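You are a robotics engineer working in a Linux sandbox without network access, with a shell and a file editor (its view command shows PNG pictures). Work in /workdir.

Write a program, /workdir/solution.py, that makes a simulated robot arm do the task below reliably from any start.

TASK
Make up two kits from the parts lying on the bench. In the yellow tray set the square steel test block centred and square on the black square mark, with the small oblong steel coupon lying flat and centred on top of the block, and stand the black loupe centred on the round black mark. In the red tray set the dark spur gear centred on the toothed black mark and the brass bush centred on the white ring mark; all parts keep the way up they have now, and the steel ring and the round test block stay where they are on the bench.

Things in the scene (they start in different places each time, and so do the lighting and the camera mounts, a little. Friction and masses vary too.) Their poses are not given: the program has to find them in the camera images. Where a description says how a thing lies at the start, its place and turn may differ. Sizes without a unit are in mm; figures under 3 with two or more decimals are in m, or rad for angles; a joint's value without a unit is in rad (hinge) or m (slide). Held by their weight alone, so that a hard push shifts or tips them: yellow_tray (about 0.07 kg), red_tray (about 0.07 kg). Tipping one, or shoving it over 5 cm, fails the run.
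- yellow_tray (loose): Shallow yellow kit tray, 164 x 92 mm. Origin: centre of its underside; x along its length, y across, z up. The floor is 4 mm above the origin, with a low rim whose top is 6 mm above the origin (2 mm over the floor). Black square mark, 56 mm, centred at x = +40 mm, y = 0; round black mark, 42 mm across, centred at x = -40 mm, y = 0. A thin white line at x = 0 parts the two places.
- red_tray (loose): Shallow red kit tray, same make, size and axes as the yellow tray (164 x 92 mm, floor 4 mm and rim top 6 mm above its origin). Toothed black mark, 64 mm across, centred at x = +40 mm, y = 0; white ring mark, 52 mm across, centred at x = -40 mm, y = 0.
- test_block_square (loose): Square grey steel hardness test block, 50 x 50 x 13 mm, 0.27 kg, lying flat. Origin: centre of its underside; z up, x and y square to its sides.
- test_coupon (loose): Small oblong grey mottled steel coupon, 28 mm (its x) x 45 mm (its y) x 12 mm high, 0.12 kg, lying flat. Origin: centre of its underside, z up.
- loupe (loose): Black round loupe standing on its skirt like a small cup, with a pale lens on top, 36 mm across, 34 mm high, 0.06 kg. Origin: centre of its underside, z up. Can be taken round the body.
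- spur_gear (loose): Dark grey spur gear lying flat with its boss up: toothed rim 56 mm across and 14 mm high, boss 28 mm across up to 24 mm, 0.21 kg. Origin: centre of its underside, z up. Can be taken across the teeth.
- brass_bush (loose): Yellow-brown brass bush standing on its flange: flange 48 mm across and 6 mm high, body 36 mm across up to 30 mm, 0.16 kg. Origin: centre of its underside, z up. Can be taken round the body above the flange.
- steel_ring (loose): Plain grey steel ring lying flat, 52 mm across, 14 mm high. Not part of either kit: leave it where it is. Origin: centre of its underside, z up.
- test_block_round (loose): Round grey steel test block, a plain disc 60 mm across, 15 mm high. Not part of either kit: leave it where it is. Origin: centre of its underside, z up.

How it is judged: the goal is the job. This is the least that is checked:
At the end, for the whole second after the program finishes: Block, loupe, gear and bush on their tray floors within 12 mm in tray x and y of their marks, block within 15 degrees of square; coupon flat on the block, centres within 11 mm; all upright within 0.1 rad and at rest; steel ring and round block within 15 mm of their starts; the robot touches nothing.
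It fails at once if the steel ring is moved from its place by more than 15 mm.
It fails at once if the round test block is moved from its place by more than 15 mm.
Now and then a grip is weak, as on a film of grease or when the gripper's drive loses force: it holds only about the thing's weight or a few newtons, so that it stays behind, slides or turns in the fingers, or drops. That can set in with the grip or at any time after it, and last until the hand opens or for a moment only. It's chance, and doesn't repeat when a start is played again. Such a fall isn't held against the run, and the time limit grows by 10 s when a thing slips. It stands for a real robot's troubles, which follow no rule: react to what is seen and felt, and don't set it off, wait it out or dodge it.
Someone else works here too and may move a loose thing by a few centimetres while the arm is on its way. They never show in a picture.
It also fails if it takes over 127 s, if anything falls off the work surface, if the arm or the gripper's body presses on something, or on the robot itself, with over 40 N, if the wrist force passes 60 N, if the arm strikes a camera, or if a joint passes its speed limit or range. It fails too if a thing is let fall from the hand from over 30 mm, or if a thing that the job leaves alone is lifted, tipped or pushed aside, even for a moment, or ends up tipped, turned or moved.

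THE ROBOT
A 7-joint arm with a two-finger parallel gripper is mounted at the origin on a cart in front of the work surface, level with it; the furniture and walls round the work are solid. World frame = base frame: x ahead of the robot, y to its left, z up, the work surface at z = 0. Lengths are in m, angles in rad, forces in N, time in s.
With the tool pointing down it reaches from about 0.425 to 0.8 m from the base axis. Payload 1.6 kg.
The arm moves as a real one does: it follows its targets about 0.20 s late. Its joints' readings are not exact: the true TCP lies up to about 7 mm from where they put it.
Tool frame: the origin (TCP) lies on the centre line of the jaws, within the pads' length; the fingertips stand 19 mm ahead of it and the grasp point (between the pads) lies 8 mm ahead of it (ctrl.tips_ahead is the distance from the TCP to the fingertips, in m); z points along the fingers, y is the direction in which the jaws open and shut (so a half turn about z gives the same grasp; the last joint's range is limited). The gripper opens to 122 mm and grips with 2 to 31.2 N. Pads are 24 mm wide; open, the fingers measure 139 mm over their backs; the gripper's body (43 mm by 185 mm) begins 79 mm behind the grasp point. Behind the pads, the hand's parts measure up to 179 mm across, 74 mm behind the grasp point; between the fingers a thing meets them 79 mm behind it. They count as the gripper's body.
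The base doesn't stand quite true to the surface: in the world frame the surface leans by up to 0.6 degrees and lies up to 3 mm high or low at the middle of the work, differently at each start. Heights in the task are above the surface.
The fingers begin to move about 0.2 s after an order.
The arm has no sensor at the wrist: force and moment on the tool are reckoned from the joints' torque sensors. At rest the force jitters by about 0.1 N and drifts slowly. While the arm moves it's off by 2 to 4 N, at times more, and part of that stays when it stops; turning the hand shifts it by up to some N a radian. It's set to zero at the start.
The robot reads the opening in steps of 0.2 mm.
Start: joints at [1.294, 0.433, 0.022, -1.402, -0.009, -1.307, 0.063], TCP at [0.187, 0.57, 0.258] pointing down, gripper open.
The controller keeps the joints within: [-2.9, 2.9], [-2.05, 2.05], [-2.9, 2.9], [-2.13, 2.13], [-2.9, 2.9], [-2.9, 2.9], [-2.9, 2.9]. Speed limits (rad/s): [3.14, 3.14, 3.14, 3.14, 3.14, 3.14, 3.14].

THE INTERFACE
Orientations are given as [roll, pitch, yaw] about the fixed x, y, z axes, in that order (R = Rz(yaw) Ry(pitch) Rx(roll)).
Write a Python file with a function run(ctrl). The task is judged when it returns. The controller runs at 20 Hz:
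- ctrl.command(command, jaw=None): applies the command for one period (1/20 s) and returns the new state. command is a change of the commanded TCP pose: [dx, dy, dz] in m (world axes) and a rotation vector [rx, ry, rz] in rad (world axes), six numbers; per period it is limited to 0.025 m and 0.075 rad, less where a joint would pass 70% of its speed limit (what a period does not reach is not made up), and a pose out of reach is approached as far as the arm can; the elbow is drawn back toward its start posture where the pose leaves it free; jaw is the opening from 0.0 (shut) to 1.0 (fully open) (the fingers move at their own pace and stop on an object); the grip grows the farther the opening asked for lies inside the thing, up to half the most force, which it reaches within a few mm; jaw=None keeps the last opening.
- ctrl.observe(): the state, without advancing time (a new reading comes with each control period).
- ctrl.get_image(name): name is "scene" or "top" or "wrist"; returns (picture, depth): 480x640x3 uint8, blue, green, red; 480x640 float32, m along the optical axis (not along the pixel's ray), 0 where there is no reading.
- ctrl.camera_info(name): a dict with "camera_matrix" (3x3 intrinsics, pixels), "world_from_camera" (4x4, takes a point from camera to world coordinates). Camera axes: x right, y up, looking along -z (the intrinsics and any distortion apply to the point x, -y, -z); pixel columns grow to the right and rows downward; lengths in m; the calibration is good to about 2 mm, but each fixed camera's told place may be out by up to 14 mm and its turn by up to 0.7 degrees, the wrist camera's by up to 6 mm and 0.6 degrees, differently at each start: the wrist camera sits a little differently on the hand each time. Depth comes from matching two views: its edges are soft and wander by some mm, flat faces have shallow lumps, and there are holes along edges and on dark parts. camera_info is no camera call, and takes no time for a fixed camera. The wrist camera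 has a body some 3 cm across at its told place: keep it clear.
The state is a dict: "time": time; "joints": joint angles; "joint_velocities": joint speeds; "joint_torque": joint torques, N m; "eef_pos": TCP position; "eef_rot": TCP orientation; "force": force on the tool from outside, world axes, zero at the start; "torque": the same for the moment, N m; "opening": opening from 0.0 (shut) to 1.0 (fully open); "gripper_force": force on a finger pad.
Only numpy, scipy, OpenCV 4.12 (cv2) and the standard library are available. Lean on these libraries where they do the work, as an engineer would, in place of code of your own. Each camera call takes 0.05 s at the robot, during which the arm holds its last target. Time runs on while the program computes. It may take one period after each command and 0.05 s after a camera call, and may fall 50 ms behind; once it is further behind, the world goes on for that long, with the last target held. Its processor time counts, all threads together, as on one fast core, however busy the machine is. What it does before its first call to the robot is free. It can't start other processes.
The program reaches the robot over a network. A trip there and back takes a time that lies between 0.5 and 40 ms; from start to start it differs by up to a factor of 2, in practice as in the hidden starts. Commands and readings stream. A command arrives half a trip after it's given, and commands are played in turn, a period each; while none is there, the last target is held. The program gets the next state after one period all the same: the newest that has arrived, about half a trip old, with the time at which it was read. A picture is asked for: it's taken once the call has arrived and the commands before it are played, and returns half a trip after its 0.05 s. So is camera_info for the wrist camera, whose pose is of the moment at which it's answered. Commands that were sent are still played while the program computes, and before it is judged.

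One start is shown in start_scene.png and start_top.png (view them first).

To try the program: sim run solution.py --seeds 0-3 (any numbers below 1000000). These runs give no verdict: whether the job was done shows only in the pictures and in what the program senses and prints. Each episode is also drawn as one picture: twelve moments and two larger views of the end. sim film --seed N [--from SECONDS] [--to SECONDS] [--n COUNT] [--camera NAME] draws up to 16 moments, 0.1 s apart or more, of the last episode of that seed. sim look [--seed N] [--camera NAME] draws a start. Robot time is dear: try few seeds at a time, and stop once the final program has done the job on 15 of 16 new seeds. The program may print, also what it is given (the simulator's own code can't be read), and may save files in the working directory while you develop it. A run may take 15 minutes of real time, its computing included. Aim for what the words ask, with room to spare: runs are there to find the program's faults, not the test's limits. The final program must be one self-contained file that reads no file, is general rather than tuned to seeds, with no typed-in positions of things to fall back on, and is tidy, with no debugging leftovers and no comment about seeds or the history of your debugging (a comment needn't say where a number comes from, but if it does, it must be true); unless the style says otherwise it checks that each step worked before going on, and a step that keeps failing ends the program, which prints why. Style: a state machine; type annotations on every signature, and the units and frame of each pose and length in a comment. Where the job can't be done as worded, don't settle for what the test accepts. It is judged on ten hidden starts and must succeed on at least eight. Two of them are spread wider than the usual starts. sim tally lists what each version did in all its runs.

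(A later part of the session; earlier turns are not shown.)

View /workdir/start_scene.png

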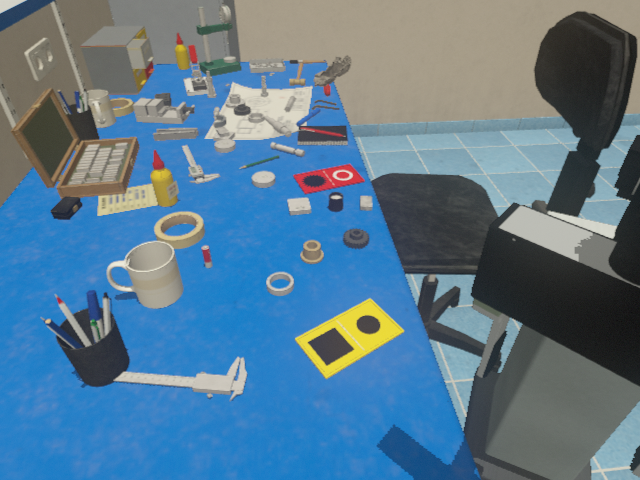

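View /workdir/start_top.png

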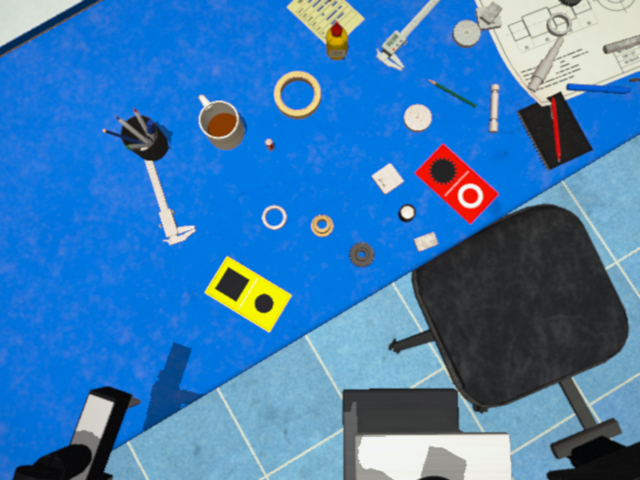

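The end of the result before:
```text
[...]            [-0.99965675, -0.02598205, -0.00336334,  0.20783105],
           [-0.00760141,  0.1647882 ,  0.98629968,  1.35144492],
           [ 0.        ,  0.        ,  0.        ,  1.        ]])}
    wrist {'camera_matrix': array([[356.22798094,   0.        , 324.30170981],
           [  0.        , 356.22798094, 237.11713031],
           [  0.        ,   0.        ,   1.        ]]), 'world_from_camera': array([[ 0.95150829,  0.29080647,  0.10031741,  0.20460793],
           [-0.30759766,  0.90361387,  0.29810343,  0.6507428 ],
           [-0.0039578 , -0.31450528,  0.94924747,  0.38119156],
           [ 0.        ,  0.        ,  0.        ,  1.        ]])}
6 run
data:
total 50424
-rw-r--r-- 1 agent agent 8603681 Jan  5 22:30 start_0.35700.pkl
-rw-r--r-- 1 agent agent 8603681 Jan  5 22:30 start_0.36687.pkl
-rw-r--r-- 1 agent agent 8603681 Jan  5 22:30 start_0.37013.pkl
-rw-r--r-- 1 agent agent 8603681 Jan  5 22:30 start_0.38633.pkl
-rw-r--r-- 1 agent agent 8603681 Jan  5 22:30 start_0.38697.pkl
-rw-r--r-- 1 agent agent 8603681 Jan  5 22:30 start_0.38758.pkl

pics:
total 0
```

```bash
cd /workdir; cd data; i=0; for f in 0.38633 0.38697 0.36687 0.37013 0.38758 0.35700; do mv start_$f.pkl s$i.pkl; i=$((i+1)); done; cd ..; cat > v.py <<'E'
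import pickle,cv2,numpy as np
D=[pickle.load(open(f'data/s{i}.pkl','rb')) for i in range(6)]
ims=[d['top'][0][0] for d in D]
cv2.imwrite('a.png',np.vstack([np.hstack(ims[:3]),np.hstack(ims[3:])]))
o=[]
for d in D[:3]:
    (im,dep),ci=d['top'];K=ci['camera_matrix'];T=ci['world_from_camera']
    v,u=np.mgrid[:480,:640]
    P=np.stack([(u-K[0,2])/K[0,0]*dep,-(v-K[1,2])/K[1,1]*dep,-dep],-1)@T[:3,:3].T+T[:3,3]
    h=cv2.applyColorMap(np.clip((P[...,2]+.02)/.07*255,0,255).astype('u1'),cv2.COLORMAP_JET);h[dep==0]=0
    o.append(np.vstack([h,d['wrist'][0][0]]))
cv2.imwrite('b.png',np.hstack(o))
E
python3 v.py; ls pics
```

View /workdir/a.png

View /workdir/b.png

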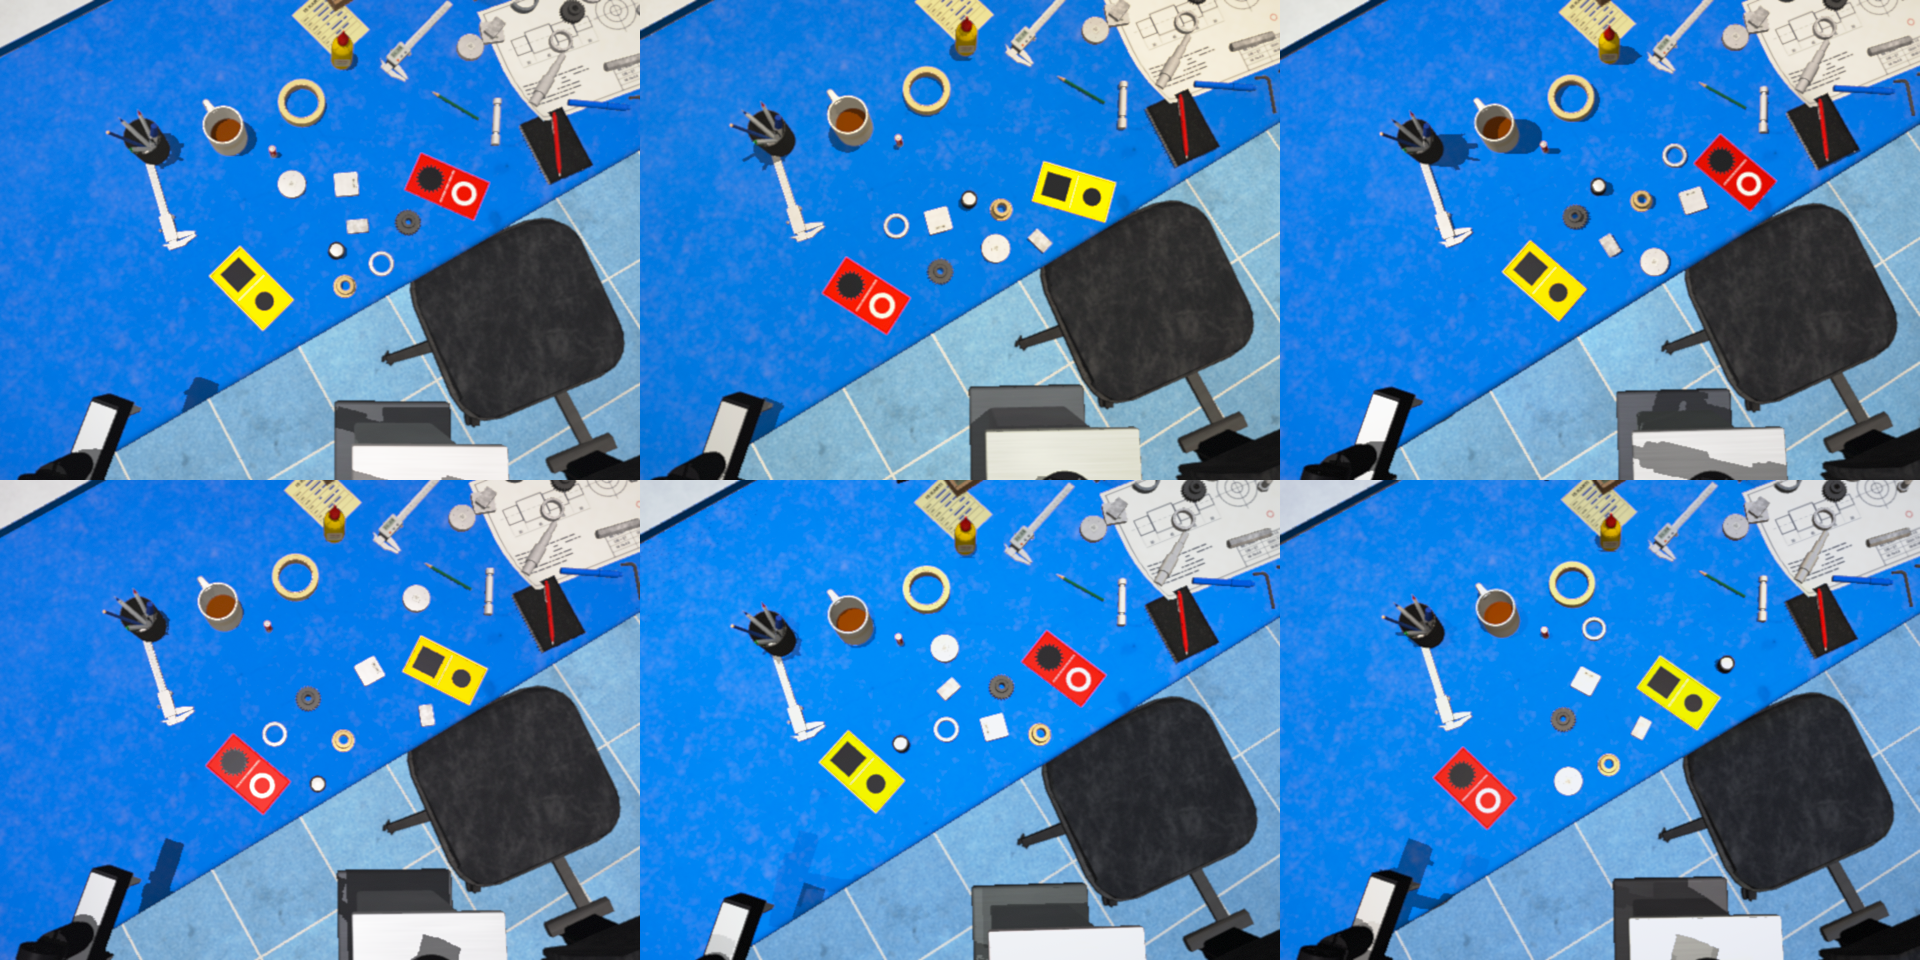

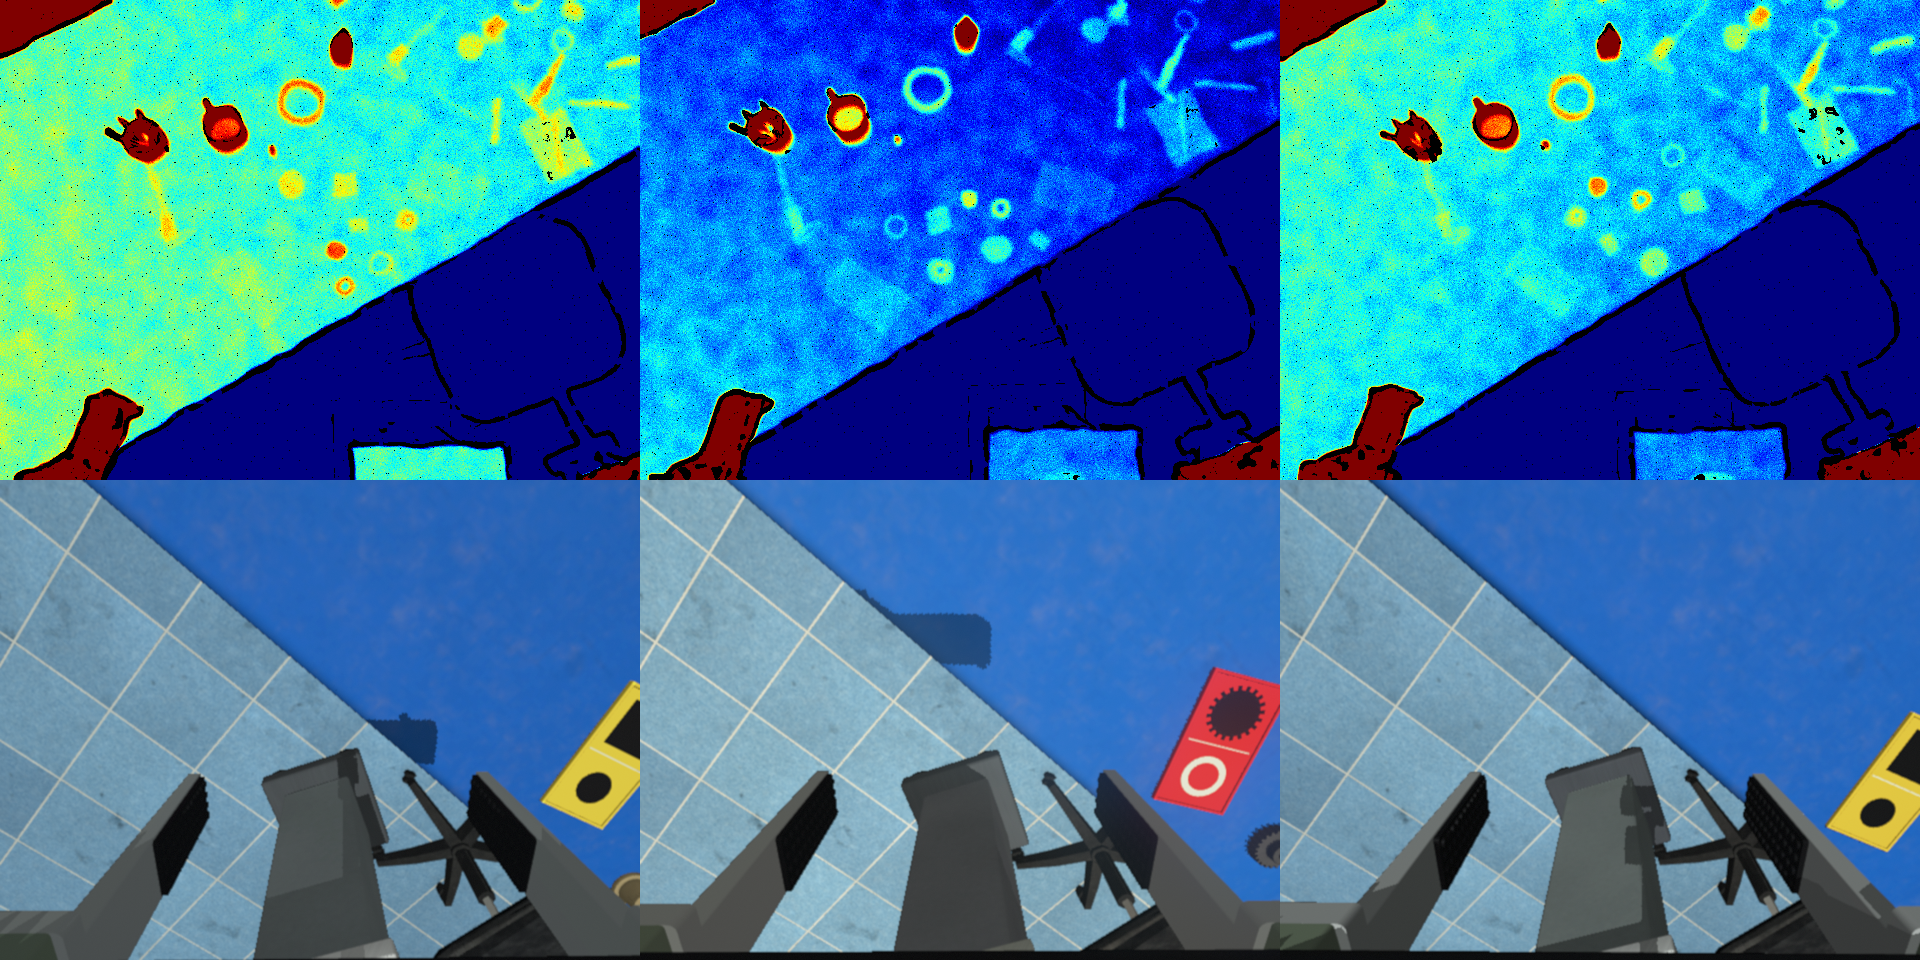

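```bash
cd /workdir; cat > probe2.py <<'E'
import numpy as np, pickle
from scipy.spatial.transform import Rotation as Ro
def run(ctrl):
    s=ctrl.observe(); log=[]; shots=[]
    ci=ctrl.camera_info('top');K=ci['camera_matrix'];T=ci['world_from_camera']
    def px(u,v):
        r=T[:3,:3]@np.array([(u-K[0,2])/K[0,0],-(v-K[1,2])/K[1,1],-1]);return (T[:3,3]+r*(0.01-T[2,3])/r[2])[:2]
    cur=np.array([.187,.57,.258,s['eef_rot'][2]])
    def step(d,jaw=None):
        nonlocal cur
        cur=cur+d; s=ctrl.command([*d[:3],0,0,d[3]],jaw); log.append((cur.copy(),s)); return s
    def go(g,jaw=None,v=.3,w=14):
        a=cur.copy();g=np.array(g);n=int(max(np.linalg.norm((g-a)[:3])/v*1.6,abs(g[3]-a[3])/1.2*1.6,.5)*20)
        for i in range(1,n+1): step(a+(g-a)*(1-np.cos(np.pi*i/n))/2-cur,jaw)
        for i in range(w): step(np.zeros(4),jaw)
    def shot():
        shots.append((ctrl.get_image('wrist'),ctrl.camera_info('wrist'),ctrl.observe()))
    P=dict(y=px(251,288),bush=px(345,287),loupe=px(337,251),coupon=px(357,226),block=px(346,184),gear=px(407,222),r=px(447,186))
    print(P)
    go([*P['y'],.16,.6]);shot()
    go([*P['y'],.08,.6],0,w=25);shot()
    go([*P['bush'],.10,.4],.7,w=20);shot()
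    go([*P['loupe'],.10,.4],.5);shot()
    go([*P['coupon'],.10,.4],1);shot()
    go([*P['coupon'],.10,1.9]);shot()
    go([*P['coupon'],.10,-1.1]);shot()
    go([*P['coupon'],.2,.3]);shot()
    go([*P['block'],.07,.3],.7);shot()
    go([*P['gear'],.10,.2]);shot()
    go([*P['r'],.10,.0]);shot()
    f=px(295,235)
    go([*f,.10,.4],.5);go([*f,.045,.4]);shot()
    f0=log[-1][1]['force'][2]
    for i in range(90):
        s=step(np.array([0,0,-.0005,0]))
        if s['force'][2]-f0>9:break
    for i in range(8):step(np.zeros(4))
    shot()
    go([*f,.10,.4])
    pickle.dump((log,shots),open('data/p2.pkl','wb'))
E
sim run probe2.py --seeds 0; cat > v.py <<'E'
import pickle,cv2,numpy as np
from scipy.spatial.transform import Rotation as Ro
np.set_printoptions(precision=4,suppress=True,linewidth=170)
log,shots=pickle.load(open('data/p2.pkl','rb'))
A=[];B=[]
for (im,dep),ci,s in shots:
    K=ci['camera_matrix'];T=ci['world_from_camera']
    v,u=np.mgrid[:480,:640]
    P=np.stack([(u-K[0,2])/K[0,0]*dep,-(v-K[1,2])/K[1,1]*dep,-dep],-1)@T[:3,:3].T+T[:3,3]
    h=cv2.applyColorMap(np.clip((P[...,2]+.015)/.06*255,0,255).astype('u1'),cv2.COLORMAP_JET);h[dep==0]=0
    A.append(im);B.append(h)
    R=Ro.from_euler('xyz',s['eef_rot']).as_matrix()
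    hsv=cv2.cvtColor(im,cv2.COLOR_BGR2HSV);m=(hsv[...,1]>150)&(abs(hsv[...,0]-107.)<10)&(abs(P[...,2])<.02)&(dep>0)
    Q=P[m];X=np.c_[Q[:,:2]-s['eef_pos'][:2],np.ones(len(Q))];c=np.linalg.lstsq(X,Q[:,2],rcond=None)[0]
    print(s['eef_pos'],R.T@(T[:3,3]-s['eef_pos']),Ro.from_matrix(R.T@T[:3,:3]).as_euler('xyz'),c,(X@c-Q[:,2]).std().round(4))
for n,L in(('a',A),('b',B)): cv2.imwrite(n+'.png',np.vstack([np.hstack(L[i:i+3]) for i in range(0,12,3)]))
try:
    import matplotlib; print('mpl')
except Exception as e: print(e)
for c,s in log[:150:3]+log[-110:-20:2]: print(round(s['time'],2),c,(s['eef_pos']-c[:3])*1000,s['eef_rot']-[0,0,c[3]],s['force'].round(1),round(s['opening'],3))
E
python3 v.py
```

View /workdir/a.png

View /workdir/b.png

```text
seed 0: ran (33.54 s)
  peaks (forces smoothed over 0.04 s; joint_speed as a share of its limit): {'wrist_N': 13.12, 'joint_speed': 0.34}
  printed:
    {'y': array([0.47923063, 0.37550292]), 'bush': array([0.48068751, 0.17512263]), 'loupe': array([0.55807313, 0.19159875]), 'coupon': array([0.61244089, 0.14792435]), 'block': array([0.70570645, 0.17082551]), 'gear': array([0.62081934, 0.03957546]), 'r': array([ 0.70033675, -0.0497473 ])}
seed 0 drawn, picture: /workdir/pics/film_7_0.png
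1 run
[0.4799 0.3767 0.1586] [ 0.0818 -0.0043 -0.1323] [2.8333 0.0001 1.5711] [-0.0034  0.0147  0.0066] 0.001
[0.4789 0.3754 0.078 ] [ 0.0818 -0.0043 -0.1323] [2.8333 0.0001 1.5711] [-0.004   0.0151  0.0065] 0.0008
[0.4804 0.1756 0.0995] [ 0.0818 -0.0043 -0.1323] [2.8333 0.0001 1.5711] [-0.0001  0.0154  0.0054] 0.0011
[0.5579 0.1918 0.0995] [ 0.0818 -0.0043 -0.1323] [2.8333 0.0001 1.5711] [-0.0014  0.0151  0.0056] 0.001
[0.6124 0.1484 0.0994] [ 0.0818 -0.0043 -0.1323] [2.8333 0.0001 1.5711] [-0.0017  0.0151  0.0053] 0.001
[0.6101 0.1476 0.0985] [ 0.0818 -0.0043 -0.1323] [2.8333 0.0001 1.5711] [-0.0032  0.0034  0.0056] 0.0011
[0.6124 0.1479 0.0995] [ 0.0818 -0.0043 -0.1323] [2.8333 0.0001 1.5711] [0.0102 0.0135 0.0052] 0.001
[0.6123 0.1478 0.2009] [ 0.0818 -0.0043 -0.1323] [2.8333 0.0001 1.5711] [0.0004 0.0153 0.0059] 0.0011
[0.7056 0.1721 0.0697] [ 0.0818 -0.0043 -0.1323] [2.8333 0.0001 1.5711] [-0.0012  0.0153  0.0056] 0.0008
[0.6211 0.0398 0.0994] [ 0.0818 -0.0043 -0.1323] [2.8333 0.0001 1.5711] [0.0008 0.0154 0.0049] 0.001
[ 0.7002 -0.0497  0.0996] [ 0.0818 -0.0043 -0.1323] [2.8333 0.0001 1.5711] [0.0026 0.0155 0.0042] 0.0009
[0.593  0.2822 0.0446] [ 0.0818 -0.0043 -0.1323] [2.8333 0.0001 1.5711] [-0.0026  0.0158  0.0061] 0.0008
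[0.5935 0.2823 0.0233] [ 0.0818 -0.0043 -0.1323] [2.8333 0.0001 1.5711] [-0.0027  0.0157  0.0061] 0.0008
No module named 'matplotlib'
0.04 [0.1875 0.5697 0.2578 1.2536] [-3.5752 -0.558  -3.6287] [-3.1369  0.0047  0.0011] [ 0.4 -0.  -0. ] 1.0
0.19 [0.1949 0.5647 0.2553 1.237 ] [-10.9982   4.3325  -0.9786] [-3.1368  0.0045  0.0177] [-0.2 -0.1  0.1] 1.0
0.34 [0.2108 0.5542 0.25   1.2014] [-25.1173  14.7444   5.0239] [-3.1369 -0.0005  0.0499] [-3.  -0.3 -0.5] 1.0
0.49 [0.2342 0.5386 0.2422 1.1491] [-31.4382  20.6358   9.2057] [-3.1413 -0.0008  0.0692] [-1.2  0.9 -0.1] 1.0
0.64 [0.2636 0.519  0.2323 1.0832] [-38.9772  26.3055  12.3028] [-3.1412 -0.0005  0.0867] [-0.7  0.8  0.5] 1.0
0.79 [0.2972 0.4966 0.221  1.0077] [-44.7687  30.623   14.6962] [-3.1415 -0.0004  0.1005] [-0.1  1.1 -0. ] 1.0
0.94 [0.3331 0.4728 0.209  0.9274] [-48.6211  33.2864  18.4475] [-3.1411 -0.0041  0.1093] [ 0.2 -0.3 -0. ] 1.0
1.09 [0.369  0.4489 0.197  0.847 ] [-49.5661  34.0259  22.4734] [-3.1404 -0.0098  0.1117] [ 0.3  0.  -0.1] 1.0
1.24 [0.4027 0.4265 0.1857 0.7716] [-47.7609  32.7262  22.3006] [-3.1401 -0.0103  0.1074] [0.1 0.3 0.1] 1.0
1.39 [0.4321 0.4069 0.1758 0.7056] [-42.9029  29.2215  20.6048] [-3.1401 -0.0104  0.0962] [ 1.4  0.6 -1.3] 1.0
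1.54 [0.4554 0.3913 0.168  0.6533] [-36.872   21.3123  15.8131] [-3.1404 -0.0037  0.0775] [ 1.1 -1.  -0.8] 1.0
1.69 [0.4713 0.3808 0.1627 0.6177] [-25.3854  11.2886  12.057 ] [-3.1406 -0.0017  0.0505] [ 0.8 -1.  -0.6] 1.0
1.84 [0.4787 0.3758 0.1602 0.6011] [-13.5703   5.4259   7.2889] [-3.141  -0.0028  0.0249] [ 1.1 -0.6 -0.5] 1.0
1.99 [0.4792 0.3755 0.16   0.6   ] [-3.1888 -0.6277  2.5616] [ 3.1402 -0.0013  0.003 ] [ 2.8 -0.9 -0.9] 1.0
2.14 [0.4792 0.3755 0.16   0.6   ] [-1.358   0.2569  0.2998] [-3.141  -0.0003 -0.    ] [ 1.8 -0.7 -1.7] 1.0
2.29 [0.4792 0.3755 0.16   0.6   ] [-0.9266  0.9193 -0.309 ] [-3.1412 -0.0001  0.0007] [ 1.  -0.5 -0.8] 1.0
2.44 [0.4792 0.3755 0.16   0.6   ] [-0.3756  1.1865 -0.7656] [-3.1414  0.      0.0006] [ 1.4 -0.9 -1. ] 1.0
2.59 [0.4792 0.3755 0.16   0.6   ] [ 0.2913  1.2207 -1.1761] [3.1415 0.0001 0.0002] [ 2.  -1.1 -0.8] 1.0
2.83 [0.4792 0.3755 0.1435 0.6   ] [ 1.2607  1.4581 14.6728] [ 3.1414 -0.0011 -0.0003] [ 2.  -1.6 -0. ] 1.0
2.98 [0.4792 0.3755 0.1076 0.6   ] [ 1.1388  1.1881 43.3784] [-3.1412 -0.0064 -0.0002] [ 2.7 -0.4  1.2] 0.924
3.12 [0.4792 0.3755 0.082  0.6   ] [ 0.2116  1.5648 41.5888] [-3.1411 -0.0047  0.0008] [ 2.2 -2.4 -0.7] 0.694
3.27 [0.4792 0.3755 0.08   0.6   ] [-0.7847  1.7362 16.5414] [-3.1411 -0.002   0.0018] [ 1.8 -0.7  0.5] 0.454
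3.42 [0.4792 0.3755 0.08   0.6   ] [-0.5943  1.5188  5.1013] [-3.141  -0.0021  0.0014] [ 1.7 -1.4 -0.4] 0.213
3.58 [0.4792 0.3755 0.08   0.6   ] [-0.0892  0.8402  1.6341] [-3.1414 -0.0018  0.0002] [ 1.3 -0.3  0. ] 0.019
3.73 [0.4792 0.3755 0.08   0.6   ] [0.0193 0.4035 0.3694] [-3.1415 -0.0011 -0.0005] [ 1.8 -1.  -0.6] 0.003
3.88 [0.4792 0.3755 0.08   0.6   ] [ 0.0169  0.1891 -0.2193] [-3.1416 -0.0004 -0.0007] [ 1.8 -1.3 -0.3] 0.003
4.03 [0.4792 0.3755 0.08   0.6   ] [-0.0716  0.0775 -0.7143] [ 3.1415  0.0004 -0.0008] [ 1.8 -0.5  0.1] 0.003
4.17 [0.4792 0.3755 0.08   0.6   ] [-0.18    0.0264 -1.158 ] [ 3.1414  0.0011 -0.0007] [ 2.  -0.3  0.1] 0.003
4.33 [0.4792 0.3755 0.08   0.6   ] [-0.2576 -0.0239 -1.5636] [ 3.1413  0.0017 -0.0007] [ 2.2 -0.6 -0.4] 0.003
4.57 [0.4792 0.3744 0.0801 0.5989] [-0.3754  1.0238 -2.2464] [3.1412 0.0027 0.0004] [ 2.4 -1.  -0.2] 0.003
4.72 [0.4794 0.3581 0.0817 0.5826] [-0.6505 16.9464 -4.6808] [3.1411 0.0022 0.0168] [ 2.6 -0.6  0.8] 0.003
4.87 [0.4796 0.3254 0.085  0.55  ] [-3.7874 41.5655 -7.8059] [-3.1407  0.0047  0.0454] [ 1.6 -0.3 -1.1] 0.153
5.02 [0.4799 0.2828 0.0893 0.5075] [-2.2066 56.9469 -7.5171] [-3.1404  0.0023  0.0595] [ 2.2  0.2 -0.8] 0.389
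5.17 [0.4802 0.2387 0.0937 0.4635] [-0.5256 62.0331 -7.0548] [-3.1414  0.0009  0.0635] [ 2.2 -1.4  0.7] 0.63
5.32 [0.4805 0.2019 0.0973 0.4267] [ 0.334 55.967 -5.973] [3.1411 0.0002 0.0568] [ 2.7 -0.8 -1.9] 0.698
5.47 [0.4807 0.1796 0.0996 0.4044] [ 1.1754 37.9611 -4.0436] [ 3.141  -0.0002  0.0366] [ 2.4 -0.3 -0.2] 0.699
5.62 [0.4807 0.1751 0.1    0.4   ] [ 1.7714 10.5927 -1.4846] [3.1393 0.0017 0.0031] [ 2.6 -2.6 -0.4] 0.699
5.77 [0.4807 0.1751 0.1    0.4   ] [-0.0411  2.6841 -0.7167] [-3.1412  0.0024 -0.0021] [ 2.8 -1.  -0.4] 0.701
5.92 [0.4807 0.1751 0.1    0.4   ] [-0.2931  0.4554 -0.5141] [-3.141   0.0012 -0.0036] [ 3.3 -1.6 -0.8] 0.701
6.07 [0.4807 0.1751 0.1    0.4   ] [-0.2441 -0.11   -0.4586] [ 3.1414  0.0007 -0.0019] [ 3.4 -0.9 -0.9] 0.701
6.22 [0.4807 0.1751 0.1    0.4   ] [-0.3924  0.5384 -0.5047] [3.1416 0.0004 0.0008] [ 3.8 -1.5 -1.2] 0.701
6.37 [0.4807 0.1751 0.1    0.4   ] [-0.4443  0.8324 -0.5096] [-3.1416  0.0002  0.0011] [ 3.7 -1.3 -1.2] 0.701
6.52 [0.4807 0.1751 0.1    0.4   ] [-0.399   0.8021 -0.4996] [-3.1415  0.0001  0.0009] [ 3.6 -1.4 -1. ] 0.701
6.75 [0.4881 0.1767 0.1    0.4   ] [-7.5583 -1.2936 -0.4886] [-3.1416  0.0001 -0.0003] [ 3.3 -0.8 -0.9] 0.701
6.9 [0.5194 0.1834 0.1    0.4   ] [-36.6274  -7.1181   0.87  ] [-3.1412  0.0021  0.0007] [ 1.2 -2.9  1.4] 0.682
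7.05 [0.5507 0.19   0.1    0.4   ] [-44.5463  -5.8021   2.5791] [-3.1405 -0.0036  0.0036] [ 1.3 -2.1 -0. ] 0.518
7.2 [0.5581 0.1916 0.1    0.4   ] [-21.4592  -1.6422   2.6785] [ 3.1416 -0.0109  0.0017] [ 2.9 -0.8 -0.6] 0.501
7.35 [0.5581 0.1916 0.1    0.4   ] [-5.9483  0.2841  2.3904] [ 3.1416 -0.0093  0.    ] [ 2.6 -2.5 -0.4] 0.501
7.5 [0.5581 0.1916 0.1    0.4   ] [-1.6093 -0.1854  1.1007] [ 3.1416 -0.0044 -0.0008] [ 3.4 -1.9 -0.2] 0.501
7.65 [0.5581 0.1916 0.1    0.4   ] [-0.5819  0.1393  0.149 ] [-3.1414 -0.0019  0.0002] [ 3.6 -1.4 -0.5] 0.501
26.6 [0.5932 0.282  0.1    0.4   ] [-0.0054 -0.0683 -0.369 ] [-3.1415 -0.0002 -0.0013] [ 2.  -3.2 -0.4] 0.501
26.7 [0.5932 0.282  0.0947 0.4   ] [-0.0601  0.0236  4.7355] [-3.1416 -0.     -0.001 ] [ 2.  -3.  -0.4] 0.501
26.8 [0.5932 0.282  0.081  0.4   ] [-0.0872  0.036  17.4246] [ 3.1413  0.0008 -0.0009] [ 2.9 -3.2  0.4] 0.501
26.9 [0.5932 0.282  0.064  0.4   ] [ 1.5257  0.8093 29.6264] [ 3.1414 -0.002  -0.001 ] [ 2.6 -2.6  1. ] 0.501
27.0 [0.5932 0.282  0.0503 0.4   ] [ 3.2277  1.9144 31.2584] [-3.1408 -0.0083 -0.0008] [ 3.  -1.   1.6] 0.501
27.1 [0.5932 0.282  0.045  0.4   ] [ 0.8865  0.9215 21.0243] [-3.1412 -0.001  -0.0007] [ 4.3 -1.8 -0.2] 0.501
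27.2 [0.5932 0.282  0.045  0.4   ] [0.0106 0.4118 8.9918] [-3.1414  0.0013 -0.0006] [ 2.5 -1.6 -0.2] 0.501
27.3 [0.5932 0.282  0.045  0.4   ] [-0.1084  0.2935  3.1903] [-3.1415  0.0011 -0.0005] [ 3.6 -2.3 -1.3] 0.501
27.4 [0.5932 0.282  0.045  0.4   ] [0.1037 0.282  1.174 ] [-3.1416 -0.     -0.0006] [ 3.8 -1.8  0. ] 0.501
27.5 [0.5932 0.282  0.045  0.4   ] [0.1381 0.2846 0.4185] [-3.1416 -0.0005 -0.0006] [ 3.3 -1.6  0.7] 0.501
27.6 [0.5932 0.282  0.045  0.4   ] [0.1038 0.2536 0.0912] [-3.1416 -0.0007 -0.0006] [ 3.  -1.5  0.8] 0.501
27.7 [0.5932 0.282  0.045  0.4   ] [ 0.028   0.2334 -0.1165] [-3.1416 -0.0005 -0.0006] [ 2.9 -1.6  0.5] 0.501
27.8 [0.5932 0.282  0.045  0.4   ] [-0.0885  0.1787 -0.2904] [-3.1416 -0.0003 -0.0006] [ 2.5 -2.   0.6] 0.501
27.98 [0.5932 0.282  0.044  0.4   ] [-0.2867  0.091   0.4402] [ 3.1416  0.0003 -0.0006] [ 2.1 -1.8  0.6] 0.501
28.08 [0.5932 0.282  0.043  0.4   ] [-0.243   0.0769  1.1197] [ 3.1416  0.0002 -0.0006] [ 2.5 -1.9  0.6] 0.501
28.18 [0.5932 0.282  0.042  0.4   ] [-0.1421  0.1424  1.4507] [-3.1416 -0.     -0.0006] [ 2.4 -1.8  0.1] 0.501
28.28 [0.5932 0.282  0.041  0.4   ] [0.0054 0.215  1.6457] [-3.1415 -0.0003 -0.0007] [ 2.3 -1.8  0.3] 0.501
28.38 [0.5932 0.282  0.04   0.4   ] [0.1683 0.31   1.7957] [-3.1415 -0.0006 -0.0007] [ 3.4 -2.1  0.5] 0.501
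28.48 [0.5932 0.282  0.039  0.4   ] [0.1821 0.335  1.7073] [-3.1414 -0.001  -0.0007] [ 3.6 -2.1  0.4] 0.501
28.58 [0.5932 0.282  0.038  0.4   ] [-0.0048  0.2291  1.6137] [-3.1415 -0.0004 -0.0006] [ 3.7 -2.3 -0.4] 0.501
28.68 [0.5932 0.282  0.037  0.4   ] [-0.0531  0.2172  1.627 ] [-3.1415 -0.0003 -0.0006] [ 3.9 -1.1  0.3] 0.501
28.78 [0.5932 0.282  0.036  0.4   ] [-0.0745  0.1933  1.6409] [-3.1415 -0.0002 -0.0006] [ 3.6 -0.9  0.5] 0.501
28.88 [0.5932 0.282  0.035  0.4   ] [-0.0947  0.1714  1.6392] [-3.1416 -0.0001 -0.0007] [ 2.7 -1.4  0.4] 0.501
28.98 [0.5932 0.282  0.034  0.4   ] [-0.1058  0.1849  1.6488] [-3.1415 -0.0001 -0.0006] [ 2.9 -2.2  0.3] 0.501
29.08 [0.5932 0.282  0.033  0.4   ] [-0.1177  0.1635  1.631 ] [-3.1416 -0.     -0.0006] [ 2.9 -2.2  0.4] 0.501
29.18 [0.5932 0.282  0.032  0.4   ] [-0.1195  0.1705  1.6368] [-3.1416 -0.     -0.0006] [ 2.8 -2.4  0.3] 0.501
29.28 [0.5932 0.282  0.031  0.4   ] [-0.1186  0.1565  1.6391] [-3.1416 -0.     -0.0007] [ 3.1 -2.3 -0.4] 0.501
29.38 [0.5932 0.282  0.03   0.4   ] [-0.1245  0.1545  1.6338] [-3.1416 -0.     -0.0006] [ 2.9 -2.3 -0.2] 0.501
29.48 [0.5932 0.282  0.029  0.4   ] [-0.1169  0.1535  1.6425] [-3.1416 -0.     -0.0007] [ 3.4 -2.5 -0.2] 0.501
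29.58 [0.5932 0.282  0.028  0.4   ] [-0.1212  0.1608  1.6416] [-3.1416 -0.     -0.0006] [ 2.1 -1.7 -0.1] 0.501
29.68 [0.5932 0.282  0.027  0.4   ] [-0.1216  0.1568  1.6398] [-3.1416 -0.     -0.0007] [ 3.4 -1.8 -0.6] 0.501
29.78 [0.5932 0.282  0.026  0.4   ] [-0.1221  0.1617  1.641 ] [-3.1416 -0.     -0.0007] [ 2.7 -1.1  0.1] 0.501
29.88 [0.5932 0.282  0.025  0.4   ] [-0.1298  0.1596  1.642 ] [-3.1416 -0.     -0.0006] [ 2.7 -0.9  0.3] 0.501
29.98 [0.5932 0.282  0.024  0.4   ] [-0.1223  0.1608  1.644 ] [-3.1416 -0.     -0.0007] [ 3.  -1.4  0.7] 0.501
30.08 [0.5932 0.282  0.023  0.4   ] [-0.1232  0.1546  1.6403] [-3.1416  0.     -0.0007] [ 3.4 -2.3  0.5] 0.501
30.18 [0.5932 0.282  0.022  0.4   ] [-0.1305  0.1668  1.6376] [-3.1416  0.     -0.0006] [ 3.2 -1.5  0.8] 0.501
30.28 [0.5932 0.282  0.021  0.4   ] [0.0778 0.1734 2.4228] [ 3.1415 -0.0003  0.0014] [ 2.9 -1.6  4.6] 0.499
30.38 [0.5932 0.282  0.02   0.4   ] [0.209  0.1953 3.401 ] [ 3.1415 -0.0004  0.0052] [ 3.3 -1.6  4.7] 0.501
30.48 [0.5932 0.282  0.019  0.4   ] [0.2847 0.2359 4.3393] [ 3.1415 -0.0004  0.0078] [ 2.8 -2.2  8.7] 0.501
30.58 [0.5932 0.282  0.0185 0.4   ] [0.3009 0.2409 4.8139] [ 3.1415 -0.0005  0.0081] [ 1.8 -2.8 10.4] 0.501
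30.68 [0.5932 0.282  0.0185 0.4   ] [0.3001 0.2452 4.7902] [ 3.1415 -0.0005  0.0081] [ 1.  -2.9 12.3] 0.501
30.78 [0.5932 0.282  0.0185 0.4   ] [0.2962 0.2343 4.7763] [ 3.1415 -0.0006  0.008 ] [ 0.8 -3.  13.1] 0.501
30.88 [0.5932 0.282  0.0185 0.4   ] [0.2849 0.2361 4.7768] [ 3.1415 -0.0007  0.0078] [ 0.5 -3.2 13.4] 0.501
31.07 [0.5932 0.282  0.0205 0.4   ] [0.2741 0.2466 2.7827] [ 3.1415 -0.0008  0.0077] [ 0.4 -3.3 13.5] 0.501
31.18 [0.5932 0.282  0.0353 0.4   ] [  0.2729   0.237  -12.0248] [ 3.1415 -0.0008  0.0076] [ 0.6 -3.1 13.4] 0.501
```

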